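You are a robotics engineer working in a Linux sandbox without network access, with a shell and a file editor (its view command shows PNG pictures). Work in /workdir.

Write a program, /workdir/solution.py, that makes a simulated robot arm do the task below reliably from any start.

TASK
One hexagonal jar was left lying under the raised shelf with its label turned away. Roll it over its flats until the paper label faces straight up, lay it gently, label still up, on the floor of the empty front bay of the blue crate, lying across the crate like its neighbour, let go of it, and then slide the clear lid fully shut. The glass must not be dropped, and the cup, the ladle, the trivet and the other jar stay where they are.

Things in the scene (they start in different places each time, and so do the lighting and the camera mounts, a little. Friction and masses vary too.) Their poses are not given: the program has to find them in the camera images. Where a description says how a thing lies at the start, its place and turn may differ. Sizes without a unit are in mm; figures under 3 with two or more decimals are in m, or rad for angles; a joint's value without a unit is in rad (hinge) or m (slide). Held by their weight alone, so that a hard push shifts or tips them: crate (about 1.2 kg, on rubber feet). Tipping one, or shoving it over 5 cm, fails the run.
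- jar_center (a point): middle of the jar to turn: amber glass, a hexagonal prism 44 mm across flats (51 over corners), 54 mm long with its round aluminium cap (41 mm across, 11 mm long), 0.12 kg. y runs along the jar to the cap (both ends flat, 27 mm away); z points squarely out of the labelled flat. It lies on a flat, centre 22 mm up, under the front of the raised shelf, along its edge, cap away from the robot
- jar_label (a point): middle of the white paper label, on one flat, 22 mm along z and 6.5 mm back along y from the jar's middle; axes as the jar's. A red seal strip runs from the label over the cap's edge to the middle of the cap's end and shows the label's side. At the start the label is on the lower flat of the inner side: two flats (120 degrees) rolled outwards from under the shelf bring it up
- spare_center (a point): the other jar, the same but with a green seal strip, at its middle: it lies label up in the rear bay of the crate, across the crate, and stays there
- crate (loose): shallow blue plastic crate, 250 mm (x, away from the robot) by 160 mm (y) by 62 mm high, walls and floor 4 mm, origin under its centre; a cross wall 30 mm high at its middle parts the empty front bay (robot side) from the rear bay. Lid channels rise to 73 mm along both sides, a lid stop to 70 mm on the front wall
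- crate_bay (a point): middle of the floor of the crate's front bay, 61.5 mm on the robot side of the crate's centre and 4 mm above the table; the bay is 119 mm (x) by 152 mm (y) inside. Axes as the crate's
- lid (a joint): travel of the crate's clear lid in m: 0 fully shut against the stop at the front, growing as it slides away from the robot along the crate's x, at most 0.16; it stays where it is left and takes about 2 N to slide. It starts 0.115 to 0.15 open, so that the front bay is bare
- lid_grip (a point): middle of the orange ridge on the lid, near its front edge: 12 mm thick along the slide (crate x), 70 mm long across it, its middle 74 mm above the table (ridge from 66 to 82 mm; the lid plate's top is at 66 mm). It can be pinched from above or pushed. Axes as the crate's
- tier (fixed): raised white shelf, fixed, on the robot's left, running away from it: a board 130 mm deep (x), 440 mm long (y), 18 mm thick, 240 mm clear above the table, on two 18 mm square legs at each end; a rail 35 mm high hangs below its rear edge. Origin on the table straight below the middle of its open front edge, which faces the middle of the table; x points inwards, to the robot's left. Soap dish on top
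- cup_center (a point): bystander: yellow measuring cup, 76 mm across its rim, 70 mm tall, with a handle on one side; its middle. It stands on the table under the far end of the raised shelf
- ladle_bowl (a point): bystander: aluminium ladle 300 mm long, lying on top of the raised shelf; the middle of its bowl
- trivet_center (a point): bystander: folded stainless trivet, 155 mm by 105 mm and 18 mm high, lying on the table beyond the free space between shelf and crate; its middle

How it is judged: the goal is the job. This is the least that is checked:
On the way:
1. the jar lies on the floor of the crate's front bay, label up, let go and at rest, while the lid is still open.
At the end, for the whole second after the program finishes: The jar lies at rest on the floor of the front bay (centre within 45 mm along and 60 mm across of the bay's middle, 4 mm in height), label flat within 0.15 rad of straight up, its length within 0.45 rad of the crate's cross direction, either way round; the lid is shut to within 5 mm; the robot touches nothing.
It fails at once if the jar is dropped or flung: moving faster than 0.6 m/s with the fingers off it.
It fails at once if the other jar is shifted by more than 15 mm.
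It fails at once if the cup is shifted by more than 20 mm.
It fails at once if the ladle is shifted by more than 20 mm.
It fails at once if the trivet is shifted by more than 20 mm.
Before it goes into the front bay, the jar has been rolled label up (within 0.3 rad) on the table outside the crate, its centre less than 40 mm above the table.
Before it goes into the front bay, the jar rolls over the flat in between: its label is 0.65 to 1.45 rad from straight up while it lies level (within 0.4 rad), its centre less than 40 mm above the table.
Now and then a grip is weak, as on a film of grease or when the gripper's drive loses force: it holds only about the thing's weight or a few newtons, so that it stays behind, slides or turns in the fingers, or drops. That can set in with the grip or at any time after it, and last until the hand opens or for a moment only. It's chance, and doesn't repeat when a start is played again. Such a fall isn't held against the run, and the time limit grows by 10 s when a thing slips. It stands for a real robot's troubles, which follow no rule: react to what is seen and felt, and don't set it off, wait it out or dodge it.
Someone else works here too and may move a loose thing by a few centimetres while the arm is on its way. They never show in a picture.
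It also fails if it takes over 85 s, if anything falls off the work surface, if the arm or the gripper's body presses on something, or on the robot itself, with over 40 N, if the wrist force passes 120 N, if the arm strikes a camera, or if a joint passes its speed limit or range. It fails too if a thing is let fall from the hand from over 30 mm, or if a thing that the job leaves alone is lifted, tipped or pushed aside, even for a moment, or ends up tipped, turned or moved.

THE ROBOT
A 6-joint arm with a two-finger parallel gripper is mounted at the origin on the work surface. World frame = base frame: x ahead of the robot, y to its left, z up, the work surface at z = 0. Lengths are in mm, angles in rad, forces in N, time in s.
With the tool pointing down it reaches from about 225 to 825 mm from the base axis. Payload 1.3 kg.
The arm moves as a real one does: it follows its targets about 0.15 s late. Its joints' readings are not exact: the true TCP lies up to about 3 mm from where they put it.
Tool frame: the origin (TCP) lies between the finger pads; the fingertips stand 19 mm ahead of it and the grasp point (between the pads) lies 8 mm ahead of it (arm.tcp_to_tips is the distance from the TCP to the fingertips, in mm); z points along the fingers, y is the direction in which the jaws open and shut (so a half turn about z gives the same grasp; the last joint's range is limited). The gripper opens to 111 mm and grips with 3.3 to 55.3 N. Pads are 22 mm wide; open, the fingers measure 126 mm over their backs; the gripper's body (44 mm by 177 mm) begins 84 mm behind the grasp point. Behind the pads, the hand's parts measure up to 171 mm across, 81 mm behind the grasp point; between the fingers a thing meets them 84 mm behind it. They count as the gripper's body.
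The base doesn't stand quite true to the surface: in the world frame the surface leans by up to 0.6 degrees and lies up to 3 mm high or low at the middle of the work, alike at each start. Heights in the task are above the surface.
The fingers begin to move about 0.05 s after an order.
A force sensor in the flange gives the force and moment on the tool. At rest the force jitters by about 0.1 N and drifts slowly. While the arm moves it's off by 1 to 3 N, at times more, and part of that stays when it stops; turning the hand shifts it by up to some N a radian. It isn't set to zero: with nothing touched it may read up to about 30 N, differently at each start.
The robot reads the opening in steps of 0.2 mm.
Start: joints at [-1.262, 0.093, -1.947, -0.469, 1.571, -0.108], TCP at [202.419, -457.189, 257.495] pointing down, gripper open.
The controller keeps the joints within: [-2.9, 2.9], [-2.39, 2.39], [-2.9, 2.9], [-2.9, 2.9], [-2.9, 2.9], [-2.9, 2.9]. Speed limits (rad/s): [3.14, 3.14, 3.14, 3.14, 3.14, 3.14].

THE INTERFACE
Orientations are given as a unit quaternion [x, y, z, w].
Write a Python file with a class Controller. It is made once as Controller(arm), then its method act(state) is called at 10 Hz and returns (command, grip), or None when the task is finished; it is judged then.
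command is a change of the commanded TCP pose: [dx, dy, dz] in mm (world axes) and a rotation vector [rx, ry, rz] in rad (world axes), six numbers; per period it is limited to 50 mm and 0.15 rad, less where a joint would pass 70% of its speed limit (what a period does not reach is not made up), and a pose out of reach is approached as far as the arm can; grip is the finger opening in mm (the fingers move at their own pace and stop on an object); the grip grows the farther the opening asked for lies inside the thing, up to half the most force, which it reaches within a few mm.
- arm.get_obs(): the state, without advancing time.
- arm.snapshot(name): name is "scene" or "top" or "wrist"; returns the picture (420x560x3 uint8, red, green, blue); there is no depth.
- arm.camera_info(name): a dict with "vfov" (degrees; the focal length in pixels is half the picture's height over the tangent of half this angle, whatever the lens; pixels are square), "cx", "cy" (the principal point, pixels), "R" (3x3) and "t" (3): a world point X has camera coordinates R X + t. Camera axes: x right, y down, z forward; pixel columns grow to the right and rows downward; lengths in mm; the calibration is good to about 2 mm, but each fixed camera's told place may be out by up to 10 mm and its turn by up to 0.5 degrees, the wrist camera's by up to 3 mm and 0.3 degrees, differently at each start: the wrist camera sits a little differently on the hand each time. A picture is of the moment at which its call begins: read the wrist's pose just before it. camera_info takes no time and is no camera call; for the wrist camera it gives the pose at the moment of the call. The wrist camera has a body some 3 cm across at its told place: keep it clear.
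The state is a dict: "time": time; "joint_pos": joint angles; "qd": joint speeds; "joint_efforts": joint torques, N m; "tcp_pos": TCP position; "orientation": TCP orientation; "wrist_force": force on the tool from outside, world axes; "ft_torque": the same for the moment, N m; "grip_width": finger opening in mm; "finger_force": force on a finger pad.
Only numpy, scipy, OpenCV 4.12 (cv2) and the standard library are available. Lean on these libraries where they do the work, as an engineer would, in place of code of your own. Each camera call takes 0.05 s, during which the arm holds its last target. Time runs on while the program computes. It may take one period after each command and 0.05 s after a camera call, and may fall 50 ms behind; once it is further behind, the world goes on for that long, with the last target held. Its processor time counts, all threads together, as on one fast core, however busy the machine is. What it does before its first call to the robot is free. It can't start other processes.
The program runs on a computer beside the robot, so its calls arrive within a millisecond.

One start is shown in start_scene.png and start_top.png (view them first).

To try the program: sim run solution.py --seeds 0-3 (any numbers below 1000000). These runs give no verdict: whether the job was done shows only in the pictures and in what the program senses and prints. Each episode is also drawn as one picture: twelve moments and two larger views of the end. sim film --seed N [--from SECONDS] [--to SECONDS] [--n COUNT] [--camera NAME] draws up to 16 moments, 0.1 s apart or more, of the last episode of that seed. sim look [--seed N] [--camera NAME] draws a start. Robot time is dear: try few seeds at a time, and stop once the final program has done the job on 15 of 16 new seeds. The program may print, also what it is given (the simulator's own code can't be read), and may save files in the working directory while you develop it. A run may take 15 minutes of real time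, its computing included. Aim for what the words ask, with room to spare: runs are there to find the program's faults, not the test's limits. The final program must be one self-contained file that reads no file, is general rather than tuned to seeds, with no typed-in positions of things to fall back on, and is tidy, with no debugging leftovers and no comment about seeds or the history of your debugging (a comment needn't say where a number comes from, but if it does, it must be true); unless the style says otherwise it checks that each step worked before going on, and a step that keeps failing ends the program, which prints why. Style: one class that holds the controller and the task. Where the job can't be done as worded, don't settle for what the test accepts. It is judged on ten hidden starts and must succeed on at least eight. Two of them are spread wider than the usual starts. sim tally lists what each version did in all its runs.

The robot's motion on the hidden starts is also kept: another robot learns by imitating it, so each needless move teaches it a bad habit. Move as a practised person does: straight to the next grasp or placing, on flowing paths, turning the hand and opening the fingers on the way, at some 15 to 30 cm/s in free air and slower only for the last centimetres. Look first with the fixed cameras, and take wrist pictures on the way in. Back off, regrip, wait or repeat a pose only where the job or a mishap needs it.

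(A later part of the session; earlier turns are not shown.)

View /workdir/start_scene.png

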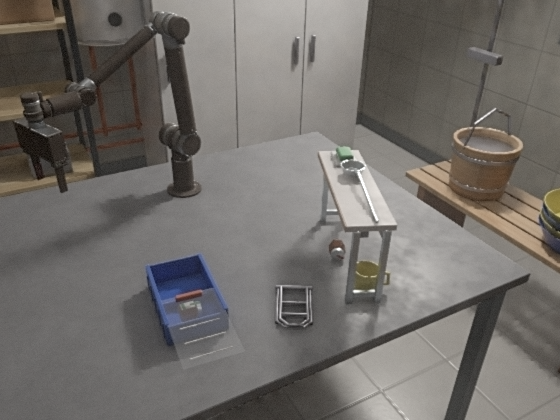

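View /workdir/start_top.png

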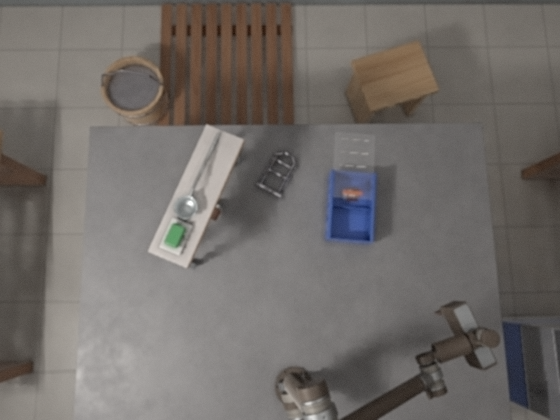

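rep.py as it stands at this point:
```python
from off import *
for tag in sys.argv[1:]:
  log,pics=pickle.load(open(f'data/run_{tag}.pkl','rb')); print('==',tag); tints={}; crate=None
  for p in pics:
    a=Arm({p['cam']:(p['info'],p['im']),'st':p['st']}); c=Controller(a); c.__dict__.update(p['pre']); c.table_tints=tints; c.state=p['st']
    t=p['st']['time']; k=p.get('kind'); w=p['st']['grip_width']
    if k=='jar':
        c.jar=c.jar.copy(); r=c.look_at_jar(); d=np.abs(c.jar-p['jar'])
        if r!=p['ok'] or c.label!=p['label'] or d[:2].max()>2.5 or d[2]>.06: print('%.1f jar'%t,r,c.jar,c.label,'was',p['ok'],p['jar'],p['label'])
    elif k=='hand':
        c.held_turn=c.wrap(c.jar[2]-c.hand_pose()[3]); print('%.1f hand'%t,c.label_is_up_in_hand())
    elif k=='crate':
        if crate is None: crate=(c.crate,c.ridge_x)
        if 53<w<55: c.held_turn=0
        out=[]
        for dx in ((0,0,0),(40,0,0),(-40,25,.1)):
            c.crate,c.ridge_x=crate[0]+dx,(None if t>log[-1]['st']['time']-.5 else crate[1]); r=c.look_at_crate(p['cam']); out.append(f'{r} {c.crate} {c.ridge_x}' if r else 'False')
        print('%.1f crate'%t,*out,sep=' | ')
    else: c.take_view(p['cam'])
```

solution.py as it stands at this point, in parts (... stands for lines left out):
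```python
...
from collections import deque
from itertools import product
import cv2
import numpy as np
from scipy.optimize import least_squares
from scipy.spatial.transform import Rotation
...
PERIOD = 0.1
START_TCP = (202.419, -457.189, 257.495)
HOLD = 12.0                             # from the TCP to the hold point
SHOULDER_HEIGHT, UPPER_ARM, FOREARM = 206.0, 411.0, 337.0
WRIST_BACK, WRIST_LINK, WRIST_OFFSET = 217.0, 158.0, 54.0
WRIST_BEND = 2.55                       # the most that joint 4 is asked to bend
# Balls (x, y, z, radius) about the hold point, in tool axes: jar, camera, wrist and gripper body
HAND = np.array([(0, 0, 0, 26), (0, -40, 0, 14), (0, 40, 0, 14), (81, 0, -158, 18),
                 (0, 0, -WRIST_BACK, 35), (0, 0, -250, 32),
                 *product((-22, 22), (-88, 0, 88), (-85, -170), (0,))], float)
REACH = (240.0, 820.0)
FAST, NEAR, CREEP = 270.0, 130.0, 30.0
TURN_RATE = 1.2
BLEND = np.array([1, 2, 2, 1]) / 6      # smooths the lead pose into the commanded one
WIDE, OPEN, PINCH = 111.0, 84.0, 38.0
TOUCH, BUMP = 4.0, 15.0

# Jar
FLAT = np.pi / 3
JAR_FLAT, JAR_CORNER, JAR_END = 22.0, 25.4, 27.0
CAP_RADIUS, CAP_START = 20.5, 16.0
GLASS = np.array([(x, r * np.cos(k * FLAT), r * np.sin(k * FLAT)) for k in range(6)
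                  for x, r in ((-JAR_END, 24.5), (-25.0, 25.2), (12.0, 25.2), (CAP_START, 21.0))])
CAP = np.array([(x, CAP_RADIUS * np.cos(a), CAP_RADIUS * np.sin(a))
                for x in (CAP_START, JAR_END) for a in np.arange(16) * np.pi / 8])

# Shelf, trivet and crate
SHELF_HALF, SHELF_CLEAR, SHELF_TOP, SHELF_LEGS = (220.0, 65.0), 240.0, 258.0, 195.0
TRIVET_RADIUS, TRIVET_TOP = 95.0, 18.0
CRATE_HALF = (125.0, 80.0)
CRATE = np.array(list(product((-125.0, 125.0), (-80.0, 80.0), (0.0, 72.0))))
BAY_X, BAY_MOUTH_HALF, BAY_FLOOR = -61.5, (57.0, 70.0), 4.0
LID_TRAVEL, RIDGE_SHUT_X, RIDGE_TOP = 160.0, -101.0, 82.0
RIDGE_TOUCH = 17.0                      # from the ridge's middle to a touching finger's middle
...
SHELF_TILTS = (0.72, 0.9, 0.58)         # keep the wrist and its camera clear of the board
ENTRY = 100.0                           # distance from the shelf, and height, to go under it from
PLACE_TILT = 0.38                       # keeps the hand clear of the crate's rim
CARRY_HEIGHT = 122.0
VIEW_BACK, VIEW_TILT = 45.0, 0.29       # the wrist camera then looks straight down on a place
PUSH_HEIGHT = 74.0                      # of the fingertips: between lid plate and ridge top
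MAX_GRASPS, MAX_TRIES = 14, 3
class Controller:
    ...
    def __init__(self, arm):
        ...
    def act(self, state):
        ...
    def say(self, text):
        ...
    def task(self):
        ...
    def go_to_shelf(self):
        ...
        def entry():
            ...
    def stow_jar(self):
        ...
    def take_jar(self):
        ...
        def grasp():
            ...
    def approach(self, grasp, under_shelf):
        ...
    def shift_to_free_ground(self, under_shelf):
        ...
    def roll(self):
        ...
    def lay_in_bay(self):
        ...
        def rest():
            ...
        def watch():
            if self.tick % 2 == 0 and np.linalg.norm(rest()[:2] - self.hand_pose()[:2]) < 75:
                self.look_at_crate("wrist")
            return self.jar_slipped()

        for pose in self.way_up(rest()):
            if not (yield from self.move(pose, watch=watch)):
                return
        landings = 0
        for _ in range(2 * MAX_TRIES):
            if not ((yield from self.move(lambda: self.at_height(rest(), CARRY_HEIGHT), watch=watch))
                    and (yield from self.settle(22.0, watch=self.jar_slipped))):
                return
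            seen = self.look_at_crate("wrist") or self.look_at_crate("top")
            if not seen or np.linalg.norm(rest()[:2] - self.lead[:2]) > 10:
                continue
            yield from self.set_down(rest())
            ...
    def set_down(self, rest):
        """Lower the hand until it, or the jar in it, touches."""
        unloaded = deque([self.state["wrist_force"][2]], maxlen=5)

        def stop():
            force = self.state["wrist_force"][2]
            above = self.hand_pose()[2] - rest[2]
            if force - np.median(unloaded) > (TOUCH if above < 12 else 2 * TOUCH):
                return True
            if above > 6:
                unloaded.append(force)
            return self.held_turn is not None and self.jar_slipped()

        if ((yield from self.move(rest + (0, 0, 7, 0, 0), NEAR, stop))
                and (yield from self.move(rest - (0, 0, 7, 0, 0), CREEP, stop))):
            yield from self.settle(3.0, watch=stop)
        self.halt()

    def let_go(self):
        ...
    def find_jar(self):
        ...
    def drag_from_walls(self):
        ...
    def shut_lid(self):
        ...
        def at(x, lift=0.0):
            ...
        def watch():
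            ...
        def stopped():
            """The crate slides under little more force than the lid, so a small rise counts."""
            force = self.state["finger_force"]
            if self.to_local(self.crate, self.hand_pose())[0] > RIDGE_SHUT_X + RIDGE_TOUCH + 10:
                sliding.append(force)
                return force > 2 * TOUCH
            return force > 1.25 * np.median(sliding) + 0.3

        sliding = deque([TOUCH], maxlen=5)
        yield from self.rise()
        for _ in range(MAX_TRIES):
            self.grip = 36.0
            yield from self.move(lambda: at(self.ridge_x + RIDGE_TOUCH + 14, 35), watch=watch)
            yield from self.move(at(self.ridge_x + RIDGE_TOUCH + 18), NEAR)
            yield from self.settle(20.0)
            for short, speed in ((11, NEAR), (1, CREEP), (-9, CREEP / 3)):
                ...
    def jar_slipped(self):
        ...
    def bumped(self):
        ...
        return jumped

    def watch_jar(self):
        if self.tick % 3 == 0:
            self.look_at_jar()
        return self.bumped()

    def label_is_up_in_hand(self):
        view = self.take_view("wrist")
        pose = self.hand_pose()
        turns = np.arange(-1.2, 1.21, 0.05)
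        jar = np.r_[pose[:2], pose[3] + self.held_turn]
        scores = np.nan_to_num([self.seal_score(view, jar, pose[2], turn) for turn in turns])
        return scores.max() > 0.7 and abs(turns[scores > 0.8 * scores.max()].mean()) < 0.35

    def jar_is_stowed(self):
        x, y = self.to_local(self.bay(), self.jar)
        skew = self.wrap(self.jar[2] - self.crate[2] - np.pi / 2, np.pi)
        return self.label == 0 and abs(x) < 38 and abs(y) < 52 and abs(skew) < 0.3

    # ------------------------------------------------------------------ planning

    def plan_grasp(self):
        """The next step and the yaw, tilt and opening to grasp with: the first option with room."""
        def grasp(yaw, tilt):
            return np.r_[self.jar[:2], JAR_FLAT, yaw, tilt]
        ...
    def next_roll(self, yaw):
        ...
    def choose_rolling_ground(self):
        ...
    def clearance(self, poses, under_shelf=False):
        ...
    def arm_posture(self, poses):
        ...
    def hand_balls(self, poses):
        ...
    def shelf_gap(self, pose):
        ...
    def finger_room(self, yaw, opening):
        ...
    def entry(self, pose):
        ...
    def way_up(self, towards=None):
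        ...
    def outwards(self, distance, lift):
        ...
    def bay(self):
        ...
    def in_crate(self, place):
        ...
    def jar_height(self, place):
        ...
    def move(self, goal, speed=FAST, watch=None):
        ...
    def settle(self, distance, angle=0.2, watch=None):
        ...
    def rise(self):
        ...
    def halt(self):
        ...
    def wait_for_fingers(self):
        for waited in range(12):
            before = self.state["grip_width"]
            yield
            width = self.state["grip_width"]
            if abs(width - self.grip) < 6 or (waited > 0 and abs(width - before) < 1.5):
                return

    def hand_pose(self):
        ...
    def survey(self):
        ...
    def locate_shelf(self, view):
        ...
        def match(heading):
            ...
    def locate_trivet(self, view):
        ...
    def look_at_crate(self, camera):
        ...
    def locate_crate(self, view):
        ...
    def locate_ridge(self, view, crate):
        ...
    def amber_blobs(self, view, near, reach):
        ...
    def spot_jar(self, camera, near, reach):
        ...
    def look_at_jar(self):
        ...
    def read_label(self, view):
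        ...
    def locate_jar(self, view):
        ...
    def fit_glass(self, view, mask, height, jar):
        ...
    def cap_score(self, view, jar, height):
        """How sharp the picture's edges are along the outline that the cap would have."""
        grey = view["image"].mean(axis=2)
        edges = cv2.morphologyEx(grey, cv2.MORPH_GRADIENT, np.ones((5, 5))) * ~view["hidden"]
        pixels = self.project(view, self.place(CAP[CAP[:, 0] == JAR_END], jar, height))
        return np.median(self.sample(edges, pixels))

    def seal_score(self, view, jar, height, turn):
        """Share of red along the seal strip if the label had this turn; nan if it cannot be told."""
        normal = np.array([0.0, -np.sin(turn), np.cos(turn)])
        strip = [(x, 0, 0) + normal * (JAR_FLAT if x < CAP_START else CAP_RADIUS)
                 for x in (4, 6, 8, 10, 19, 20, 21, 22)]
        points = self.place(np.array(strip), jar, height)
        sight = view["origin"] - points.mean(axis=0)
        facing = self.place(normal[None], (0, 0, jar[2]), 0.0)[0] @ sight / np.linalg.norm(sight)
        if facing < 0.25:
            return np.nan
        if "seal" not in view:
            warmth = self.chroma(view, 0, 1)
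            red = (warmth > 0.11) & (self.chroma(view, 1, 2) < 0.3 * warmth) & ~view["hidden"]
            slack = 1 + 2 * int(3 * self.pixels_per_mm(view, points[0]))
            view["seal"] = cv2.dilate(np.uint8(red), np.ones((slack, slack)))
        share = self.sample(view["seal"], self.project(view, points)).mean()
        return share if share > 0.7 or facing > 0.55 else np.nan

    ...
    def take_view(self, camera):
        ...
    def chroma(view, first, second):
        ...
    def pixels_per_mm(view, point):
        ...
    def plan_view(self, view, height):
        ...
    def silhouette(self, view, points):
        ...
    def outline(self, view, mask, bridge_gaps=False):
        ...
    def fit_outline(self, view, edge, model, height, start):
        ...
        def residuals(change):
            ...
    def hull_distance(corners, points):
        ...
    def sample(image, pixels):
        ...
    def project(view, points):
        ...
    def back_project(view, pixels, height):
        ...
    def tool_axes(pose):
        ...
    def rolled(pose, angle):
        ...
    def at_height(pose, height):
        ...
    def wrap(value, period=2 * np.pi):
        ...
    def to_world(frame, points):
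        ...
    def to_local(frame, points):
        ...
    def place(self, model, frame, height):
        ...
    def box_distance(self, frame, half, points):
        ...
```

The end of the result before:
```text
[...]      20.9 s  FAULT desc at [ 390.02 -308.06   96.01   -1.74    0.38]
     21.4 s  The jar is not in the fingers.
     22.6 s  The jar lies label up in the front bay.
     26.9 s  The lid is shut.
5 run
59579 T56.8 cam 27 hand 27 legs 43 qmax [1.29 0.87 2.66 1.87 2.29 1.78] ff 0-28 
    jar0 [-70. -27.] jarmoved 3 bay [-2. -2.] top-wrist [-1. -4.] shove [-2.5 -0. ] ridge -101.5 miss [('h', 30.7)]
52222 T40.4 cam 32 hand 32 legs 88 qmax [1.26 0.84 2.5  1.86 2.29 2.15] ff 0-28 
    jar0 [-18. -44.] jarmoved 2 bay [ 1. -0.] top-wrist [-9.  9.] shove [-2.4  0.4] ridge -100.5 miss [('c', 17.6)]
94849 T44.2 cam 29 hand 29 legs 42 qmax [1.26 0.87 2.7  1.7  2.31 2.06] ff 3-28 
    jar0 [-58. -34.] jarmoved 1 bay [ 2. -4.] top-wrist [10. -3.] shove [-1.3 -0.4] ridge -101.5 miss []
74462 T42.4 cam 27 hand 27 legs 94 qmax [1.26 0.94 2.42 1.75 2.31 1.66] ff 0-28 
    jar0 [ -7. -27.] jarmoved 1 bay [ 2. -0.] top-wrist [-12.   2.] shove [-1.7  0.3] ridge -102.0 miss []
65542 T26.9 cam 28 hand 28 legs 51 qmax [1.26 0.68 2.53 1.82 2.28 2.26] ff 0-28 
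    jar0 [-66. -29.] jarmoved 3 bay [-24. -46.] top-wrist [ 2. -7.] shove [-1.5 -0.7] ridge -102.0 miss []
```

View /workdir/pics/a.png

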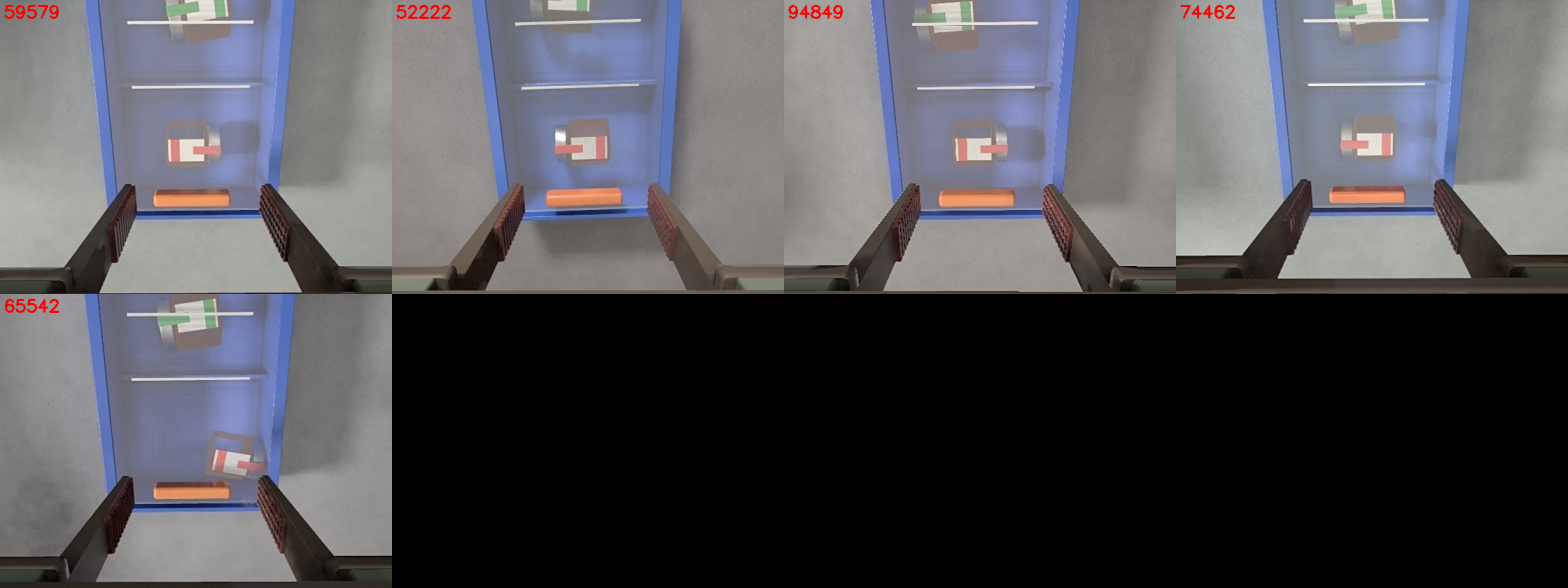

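```bash
cd /workdir; python3 show.py 59579 p 22 34; python3 show.py 65542 l 8.8 11; cp pics/a.png pics/b.png; python3 show.py 94849 p 23 33.5 >/dev/null; python3 show.py 94849 l 25 27
```

View /workdir/pics/b.png

```text
22.6 crate True [ 515.74 -193.66    0.07] 39.0
22.7 jar True L1 [ 438.79 -215.52   -1.52]
22.9 jar True L1 [ 438.76 -215.43   -1.53]
23.6 jar True L1 [ 438.71 -215.31   -1.54]
23.8 jar True L1 [ 439.01 -215.49   -1.53]
27.9 jar True L1 [ 406.75 -418.81   -1.49]
31.1 jar True LNone [ 430.76 -413.05   -1.44]
33.9 jar True LNone [ 400.29 -423.35   -1.45]
 8.85 stow_jar/take_jar/wait_for_fingers 397 -56 23 -0.09 -0.44 | -0.6 -2.1 -0.9 | F -4.1 0.2 -0.7 | w 80.5 f 0.0
 8.95 stow_jar/take_jar/wait_for_fingers 397 -57 23 -0.09 -0.44 | -0.4 -1.3 -0.5 | F -4.4 -0.1 0.0 | w 66.8 f 0.0
 9.05 stow_jar/take_jar/wait_for_fingers 397 -58 22 -0.09 -0.45 | -0.3 -0.7 -0.4 | F -4.6 1.0 0.7 | w 54.0 f 27.6
 9.15 stow_jar/roll                      397 -58 22 -0.09 -0.45 | -0.6 -2.7 2.1 | F -4.7 1.2 1.5 | w 54.0 f 27.6
 9.25 stow_jar/roll                      397 -58 22 -0.09 -0.45 | -0.8 -4.7 2.9 | F -5.1 0.7 1.1 | w 54.0 f 15.5
 9.35 stow_jar/roll                      397 -57 21 -0.09 -0.43 | -0.8 -8.0 4.7 | F -4.2 0.1 0.1 | w 54.0 f 2.8
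 9.45 stow_jar/roll                      396 -57 20 -0.09 -0.40 | -0.9 -10.0 6.5 | F -5.8 0.2 0.7 | w 54.0 f 2.7
 9.55 stow_jar/roll                      397 -59 20 -0.09 -0.33 | -1.3 -10.9 6.1 | F -4.0 1.7 -0.1 | w 54.0 f 2.7
 9.65 stow_jar/roll                      397 -62 21 -0.09 -0.25 | -2.0 -10.7 4.5 | F -5.1 -0.1 0.6 | w 54.0 f 2.7
 9.75 stow_jar/roll                      397 -64 22 -0.09 -0.16 | -2.3 -10.6 3.4 | F -4.0 0.2 0.2 | w 54.0 f 2.7
 9.85 stow_jar/roll                      396 -66 22 -0.09 -0.07 | -1.1 -10.5 2.8 | F -3.3 -0.8 0.6 | w 54.0 f 2.7
 9.95 stow_jar/roll                      393 -68 21 -0.09 0.03 | 1.2 -11.1 2.9 | F -3.9 -1.2 1.1 | w 54.0 f 2.7
10.05 stow_jar/roll                      393 -70 21 -0.09 0.13 | 1.6 -11.1 2.2 | F -4.3 -0.6 0.1 | w 54.0 f 2.7
10.15 stow_jar/roll                      391 -75 20 -0.09 0.21 | 2.8 -8.5 2.0 | F -5.0 -2.5 -0.6 | w 54.0 f 2.7
10.25 stow_jar/roll/settle               391 -77 20 -0.09 0.31 | 2.6 -6.4 2.2 | F -6.2 -0.8 4.3 | w 53.8 f 27.6
10.35 stow_jar/roll/settle               391 -79 20 -0.09 0.40 | 2.5 -4.4 2.2 | F -4.8 -0.4 0.0 | w 53.8 f 27.6
10.45 stow_jar/roll/settle               390 -83 20 -0.09 0.48 | 3.5 -0.6 2.1 | F -4.1 -0.9 -1.2 | w 53.8 f 27.7
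10.55 stow_jar/roll/settle               390 -88 20 -0.09 0.53 | 4.5 4.2 2.4 | F -5.8 -4.1 -0.4 | w 53.8 f 27.6
10.65 stow_jar/let_go/wait_for_fingers   390 -87 20 -0.09 0.56 | 4.1 3.6 2.3 | F -5.2 -2.1 -1.2 | w 53.8 f 27.6
10.75 stow_jar/let_go/wait_for_fingers   392 -86 21 -0.09 0.58 | 2.0 2.3 0.9 | F -5.3 -2.1 -0.3 | w 57.4 f 0.0
10.85 stow_jar/let_go/wait_for_fingers   393 -85 22 -0.09 0.59 | 1.2 1.7 0.5 | F -5.0 -1.8 -0.0 | w 71.1 f 0.0
10.95 stow_jar/take_jar/move             393 -85 22 -0.09 0.59 | 0.6 2.9 0.3 | F -4.4 -1.9 -0.4 | w 82.2 f 0.0
25.03 stow_jar/take_jar/approach/move    445 -302 117 -0.38 -0.00 | 2.2 2.6 -46.3 | F -2.4 2.6 -0.4 | w 61.9 f 0.0
25.13 stow_jar/take_jar/move             448 -303 110 -0.38 -0.00 | -0.4 3.3 -50.6 | F -1.6 1.8 0.7 | w 61.9 f 0.0
25.28 stow_jar/take_jar/move             447 -301 94 -0.37 -0.00 | 0.0 1.5 -45.5 | F -2.3 2.1 -0.1 | w 61.9 f 0.0
25.38 stow_jar/take_jar/move             448 -301 84 -0.37 -0.00 | -0.5 1.2 -46.3 | F -3.2 1.1 0.2 | w 61.9 f 0.0
25.48 stow_jar/take_jar/move             448 -301 72 -0.37 -0.00 | -0.7 1.0 -45.7 | F -2.8 1.2 1.1 | w 61.9 f 0.0
25.58 stow_jar/take_jar/settle           448 -301 60 -0.37 -0.00 | -0.9 1.0 -34.1 | F -1.3 1.8 0.3 | w 61.9 f 0.0
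25.68 stow_jar/take_jar/settle           448 -301 49 -0.37 -0.00 | -0.9 1.0 -22.8 | F -2.3 1.9 0.6 | w 61.9 f 0.0
25.78 stow_jar/take_jar/settle           448 -300 39 -0.37 -0.00 | -0.8 0.8 -12.9 | F -1.2 2.3 0.2 | w 61.9 f 0.0
25.88 stow_jar/take_jar/wait_for_fingers 448 -300 32 -0.37 -0.00 | -0.4 0.4 -5.6 | F -1.5 1.6 0.2 | w 61.9 f 0.0
26.03 stow_jar/take_jar/wait_for_fingers 448 -300 27 -0.38 -0.00 | -0.2 0.3 -1.2 | F -1.5 2.3 0.5 | w 58.5 f 0.0
26.13 stow_jar/take_jar/wait_for_fingers 448 -300 27 -0.38 -0.00 | -0.3 0.4 -0.7 | F -1.7 1.9 0.7 | w 49.6 f 27.6
26.23 stow_jar/shift_to_free_ground/move 448 -300 27 -0.38 -0.00 | 1.9 22.1 11.3 | F -2.0 1.7 2.0 | w 49.6 f 27.6
26.33 stow_jar/shift_to_free_ground/move 448 -300 27 -0.38 -0.00 | 2.0 22.1 39.4 | F -1.8 1.4 1.0 | w 50.0 f 9.1
26.43 stow_jar/shift_to_free_ground/move 447 -297 26 -0.38 -0.00 | 2.4 19.6 68.3 | F -1.0 0.9 0.4 | w 50.2 f 7.7
26.53 stow_jar/shift_to_free_ground/move 446 -290 29 -0.38 0.00 | 3.6 12.0 92.9 | F -2.2 0.9 -1.9 | w 50.2 f 7.7
26.63 stow_jar/let_go/wait_for_fingers   449 -284 45 -0.38 0.01 | 0.0 0.0 0.0 | F -0.5 2.0 0.1 | w 40.3 f 0.0
26.73 stow_jar/let_go/wait_for_fingers   451 -278 62 -0.37 0.01 | -2.8 -5.4 -16.9 | F -2.0 1.6 2.8 | w 42.2 f 0.0
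26.83 stow_jar/let_go/wait_for_fingers   453 -274 54 -0.36 0.02 | -4.1 -9.8 -9.2 | F -1.0 4.0 -0.8 | w 55.9 f 0.0
26.93 stow_jar/find_jar/rise/move        452 -280 50 -0.37 0.01 | -3.0 -3.5 20.7 | F -2.0 1.9 -0.0 | w 61.5 f 0.0
```

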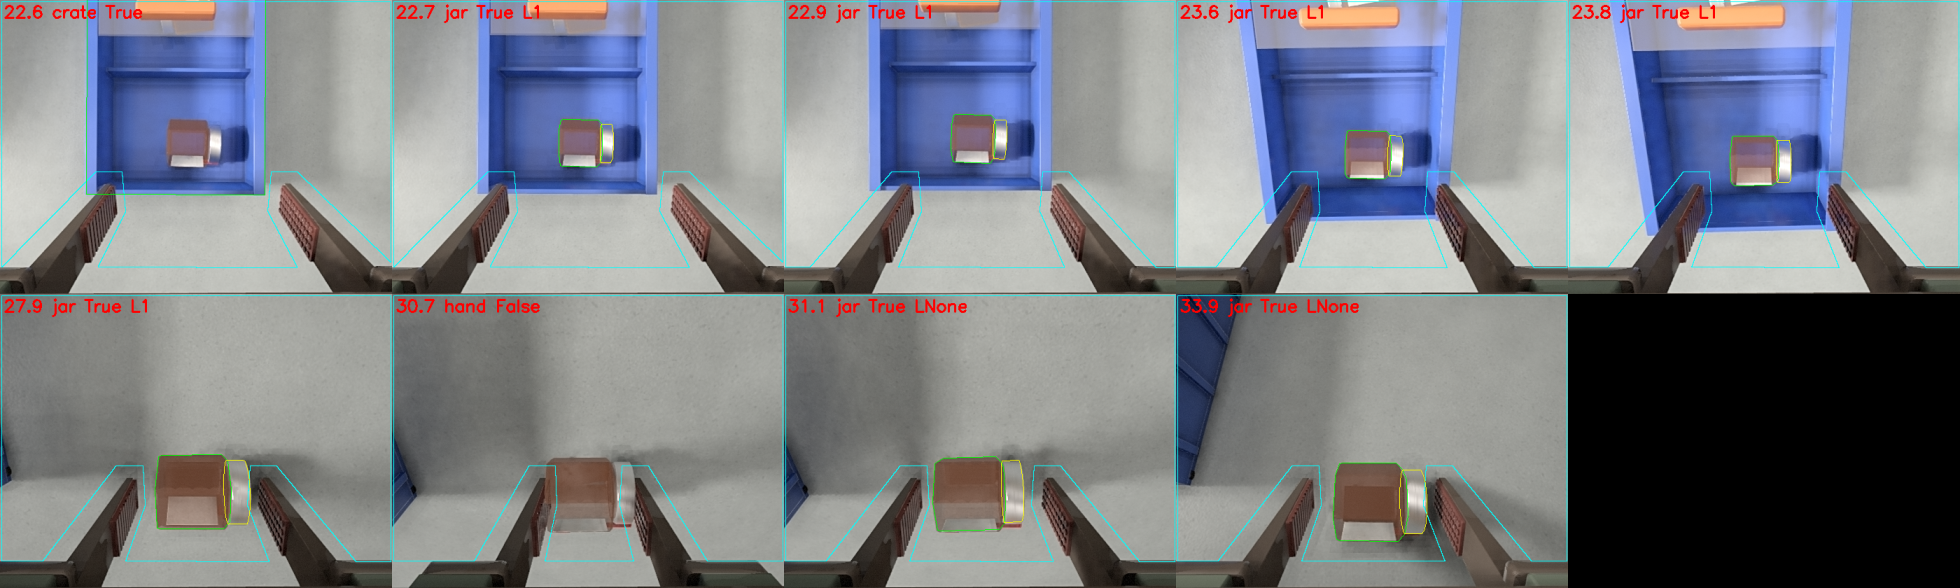

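```bash
cd /workdir; python3 - <<'E'
s=open('solution.py').read()
def rep(a,b):
    global s
    assert a in s,a
    s=s.replace(a,b)
def swap(a,b,new):
    global s
    i=s.index(a); j=s.index(b,i); s=s[:i]+new+s[j:]
rep("for x in (4, 6, 8, 10, 19, 20, 21, 22)]","for x in RED_MARKS]")
rep("CAP_RADIUS, CAP_START = 20.5, 16.0\n","CAP_RADIUS, CAP_START = 20.5, 16.0\nRED_MARKS = (-19, -17, 4, 8, 20, 22)    # along the jar: on the label's band and on the seal strip\n")
rep('''red = (warmth > 0.11) & (self.chroma(view, 1, 2) < 0.3 * warmth) & ~view["hidden"]''','''red = (warmth > 0.11) & (np.abs(self.chroma(view, 1, 2)) < 0.3 * warmth)''')
rep("cv2.dilate(np.uint8(red), ",'cv2.dilate(np.uint8(red & ~view["hidden"]), ')
rep("Share of red along the seal strip if","Share of the marks that are red if")
swap("    def label_is_up_in_hand","    def jar_is_stowed",'''    def label_is_up_in_hand(self):
        """True if the jar has turned with the hand instead of slipping round between the pads."""
        view = self.take_view("wrist")
        pose = self.hand_pose()
        jar = np.r_[pose[:2], pose[3] + self.held_turn]
        for mask, _ in self.amber_blobs(view, jar[:2], 30)[:1]:
            edge = self.outline(view, mask)
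            jar, _ = self.fit_outline(view, edge, GLASS, JAR_FLAT, jar)
        turns = np.arange(-1.2, 1.21, 0.04)
        scores = np.nan_to_num([self.seal_score(view, jar, JAR_FLAT, turn) for turn in turns])
        self.dbg = turns[scores > 0.7].mean(), scores.max(), jar - np.r_[pose[:2], pose[3] + self.held_turn]
        return scores.max() > 0.7 and abs(turns[scores > 0.7].mean()) < 0.22

''')
rep('''            return self.jar_slipped()

        for pose in self.way_up(rest()):
            if not (yield from self.move(pose, watch=watch)):
                return
''','''            return self.jar_slipped()

        def too_weak_to_go_on():
            return (self.state["finger_force"] < FIRM
                    and self.box_distance(self.crate, CRATE_HALF, self.hand_pose()) > 75)

        for pose in self.way_up(rest()):
            if not (yield from self.move(pose, watch=lambda: watch() or too_weak_to_go_on())):
                if self.held_turn is not None:
                    self.say("The grip is weak: setting the jar down to take it anew.")
                    self.halt()
                    yield from self.set_down(self.at_height(self.lead, JAR_FLAT))
                return
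''')
rep("TOUCH, BUMP = 4.0, 15.0","TOUCH, BUMP, FIRM = 4.0, 15.0, 8.0")
rep("270.0, 130.0, 30.0","270.0, 160.0, 30.0")
rep("rest + (0, 0, 7, 0, 0), NEAR","rest + (0, 0, 9, 0, 0), NEAR")
rep("((11, NEAR),","((13, NEAR),")
rep('''            if abs(width - self.grip) < 6 or (waited > 0 and abs(width - before) < 1.5):
''','''            pinching = self.grip == PINCH and self.state["finger_force"] > FIRM
            if pinching or abs(width - self.grip) < 4 or (waited > 0 and abs(width - before) < 1.5):
''')
open('solution.py','w').write(s)
r=open('rep.py').read()
r=r.replace("c.label_is_up_in_hand())","c.label_is_up_in_hand(),'was',p['ok'],getattr(c,'dbg',0))").replace("    elif k=='crate':","    elif k=='crate' and 0:").replace("c.wrap(c.jar[2]-c.hand_pose()[3])","p['pre'].get('held_turn',0)")
open('rep.py','w').write(r)
E
python3 rep.py 59579 52222 94849 74462 65542 39542 59204 45937 50686 71915 117048 86114 2>&1 | grep -v Warn
```

```text
  self.dbg = turns[scores > 0.7].mean(), scores.max(), jar - np.r_[pose[:2], pose[3] + self.held_turn]
  ret = ret.dtype.type(ret / rcount)
== 59579
14.7 hand False was True (np.float64(-0.5199999999999994), np.float64(0.8333333333333334), array([ 0.64, -2.37, -0.  ]))
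22.7 jar True [ 438.79 -215.52   -1.52] None was True [ 438.79 -215.52   -1.52] 1
30.7 hand False was False (np.float64(nan), np.float64(0.16666666666666666), array([-1.93, -2.15,  0.03]))
49.0 hand True was True (np.float64(0.16000000000000125), np.float64(0.8333333333333334), array([-3.51, -1.31,  0.01]))
== 52222
15.5 hand True was True (np.float64(-0.05999999999999894), np.float64(1.0), array([-1.99, -0.22,  0.01]))
17.6 jar True [ 531.64 -258.48   -0.74] None was True [ 531.64 -258.48   -0.74] 1
18.0 jar True [ 531.77 -258.27   -0.73] None was True [ 531.77 -258.27   -0.73] 1
32.9 hand False was True (np.float64(nan), np.float64(0.6666666666666666), array([-0.4 ,  1.89,  0.02]))
== 94849
19.4 hand True was True (np.float64(-0.039999999999998925), np.float64(0.8333333333333334), array([-0.22, -1.53,  0.  ]))
23.9 jar True [ 445.54 -298.09   -1.94] 0 was True [ 445.54 -298.09   -1.94] None
== 74462
15.3 hand True was True (np.float64(-0.05999999999999894), np.float64(0.8333333333333334), array([0.47, 0.2 , 0.02]))
18.6 jar True [ 457.28 -299.92    0.08] None was True [ 457.28 -299.92    0.08] 1
34.2 hand True was True (np.float64(0.040000000000001146), np.float64(1.0), array([-0.25,  0.13,  0.  ]))
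== 65542
18.4 hand True was True (np.float64(-0.07999999999999896), np.float64(1.0), array([-1.02, -1.52, -0.  ]))
== 39542
15.2 hand False was False (np.float64(nan), np.float64(0.0), array([0., 0., 0.]))
20.6 hand True was True (np.float64(-0.19999999999999907), np.float64(0.8333333333333334), array([ 0.91, -0.99, -0.  ]))
== 59204
20.8 hand True was True (np.float64(-0.05999999999999894), np.float64(0.8333333333333334), array([ 0.64, -0.09, -0.  ]))
== 45937
15.3 hand True was True (np.float64(-0.05999999999999894), np.float64(0.8333333333333334), array([-0.08, -0.62,  0.01]))
== 50686
14.8 hand True was True (np.float64(-0.05999999999999894), np.float64(1.0), array([-1.19, -0.25, -0.  ]))
== 71915
14.5 hand False was True (np.float64(nan), np.float64(0.6666666666666666), array([ 1.08, -1.24,  0.01]))
== 117048
16.5 hand True was True (np.float64(-0.05999999999999894), np.float64(1.0), array([-2.44,  1.88, -0.  ]))
== 86114
15.3 hand True was True (np.float64(-0.05999999999999894), np.float64(0.8333333333333334), array([-0.06, -2.42,  0.01]))
```

```bash
cd /workdir; python3 - <<'E'
s=open('solution.py').read()
def rep(a,b):
    global s
    assert a in s,a
    s=s.replace(a,b)
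rep("RED_MARKS = (-19, -17, 4, 8, 20, 22)    # along the jar: on the label's band and on the seal strip\n","""# Red places along the jar, on the label's band and the seal strip; the pads hide the outer ones
RED_MARKS, INNER_MARKS = (-19, -17, 4, 8, 20, 22), (-16, 2, 6, 10)
""")
rep("def seal_score(self, view, jar, height, turn):","def seal_score(self, view, jar, height, turn, marks=RED_MARKS):")
rep("for x in RED_MARKS]","for x in marks]")
rep("np.nan_to_num([self.seal_score(view, jar, JAR_FLAT, turn) for turn in turns])","np.nan_to_num([self.seal_score(view, jar, JAR_FLAT, turn, INNER_MARKS)\n                                for turn in turns])")
open('solution.py','w').write(s)
E
python3 rep.py 59579 52222 94849 74462 65542 39542 59204 45937 50686 71915 117048 86114 2>&1 | grep " hand"; sed -i '/self.dbg/d' solution.py
```

```text
14.7 hand False was True (np.float64(-0.2599999999999991), np.float64(1.0), array([ 0.64, -2.37, -0.  ]))
30.7 hand False was False (np.float64(nan), np.float64(0.25), array([-1.93, -2.15,  0.03]))
49.0 hand True was True (np.float64(-0.05999999999999894), np.float64(1.0), array([-3.51, -1.31,  0.01]))
15.5 hand True was True (np.float64(-0.05999999999999894), np.float64(1.0), array([-1.99, -0.22,  0.01]))
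32.9 hand True was True (np.float64(0.060000000000001164), np.float64(1.0), array([-0.4 ,  1.89,  0.02]))
19.4 hand True was True (np.float64(-0.039999999999998925), np.float64(1.0), array([-0.22, -1.53,  0.  ]))
15.3 hand True was True (np.float64(-0.05999999999999894), np.float64(1.0), array([0.47, 0.2 , 0.02]))
34.2 hand True was True (np.float64(0.040000000000001146), np.float64(1.0), array([-0.25,  0.13,  0.  ]))
18.4 hand True was True (np.float64(-0.07999999999999896), np.float64(1.0), array([-1.02, -1.52, -0.  ]))
15.2 hand False was False (np.float64(nan), np.float64(0.0), array([0., 0., 0.]))
20.6 hand True was True (np.float64(-0.05999999999999894), np.float64(1.0), array([ 0.91, -0.99, -0.  ]))
20.8 hand True was True (np.float64(-0.05999999999999894), np.float64(1.0), array([ 0.64, -0.09, -0.  ]))
15.3 hand True was True (np.float64(-0.05999999999999894), np.float64(1.0), array([-0.08, -0.62,  0.01]))
14.8 hand True was True (np.float64(-0.05999999999999894), np.float64(1.0), array([-1.19, -0.25, -0.  ]))
14.5 hand True was True (np.float64(-0.039999999999998925), np.float64(1.0), array([ 1.08, -1.24,  0.01]))
16.5 hand True was True (np.float64(-0.05999999999999894), np.float64(1.0), array([-2.44,  1.88, -0.  ]))
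15.3 hand True was True (np.float64(-0.05999999999999894), np.float64(1.0), array([-0.06, -2.42,  0.01]))
```

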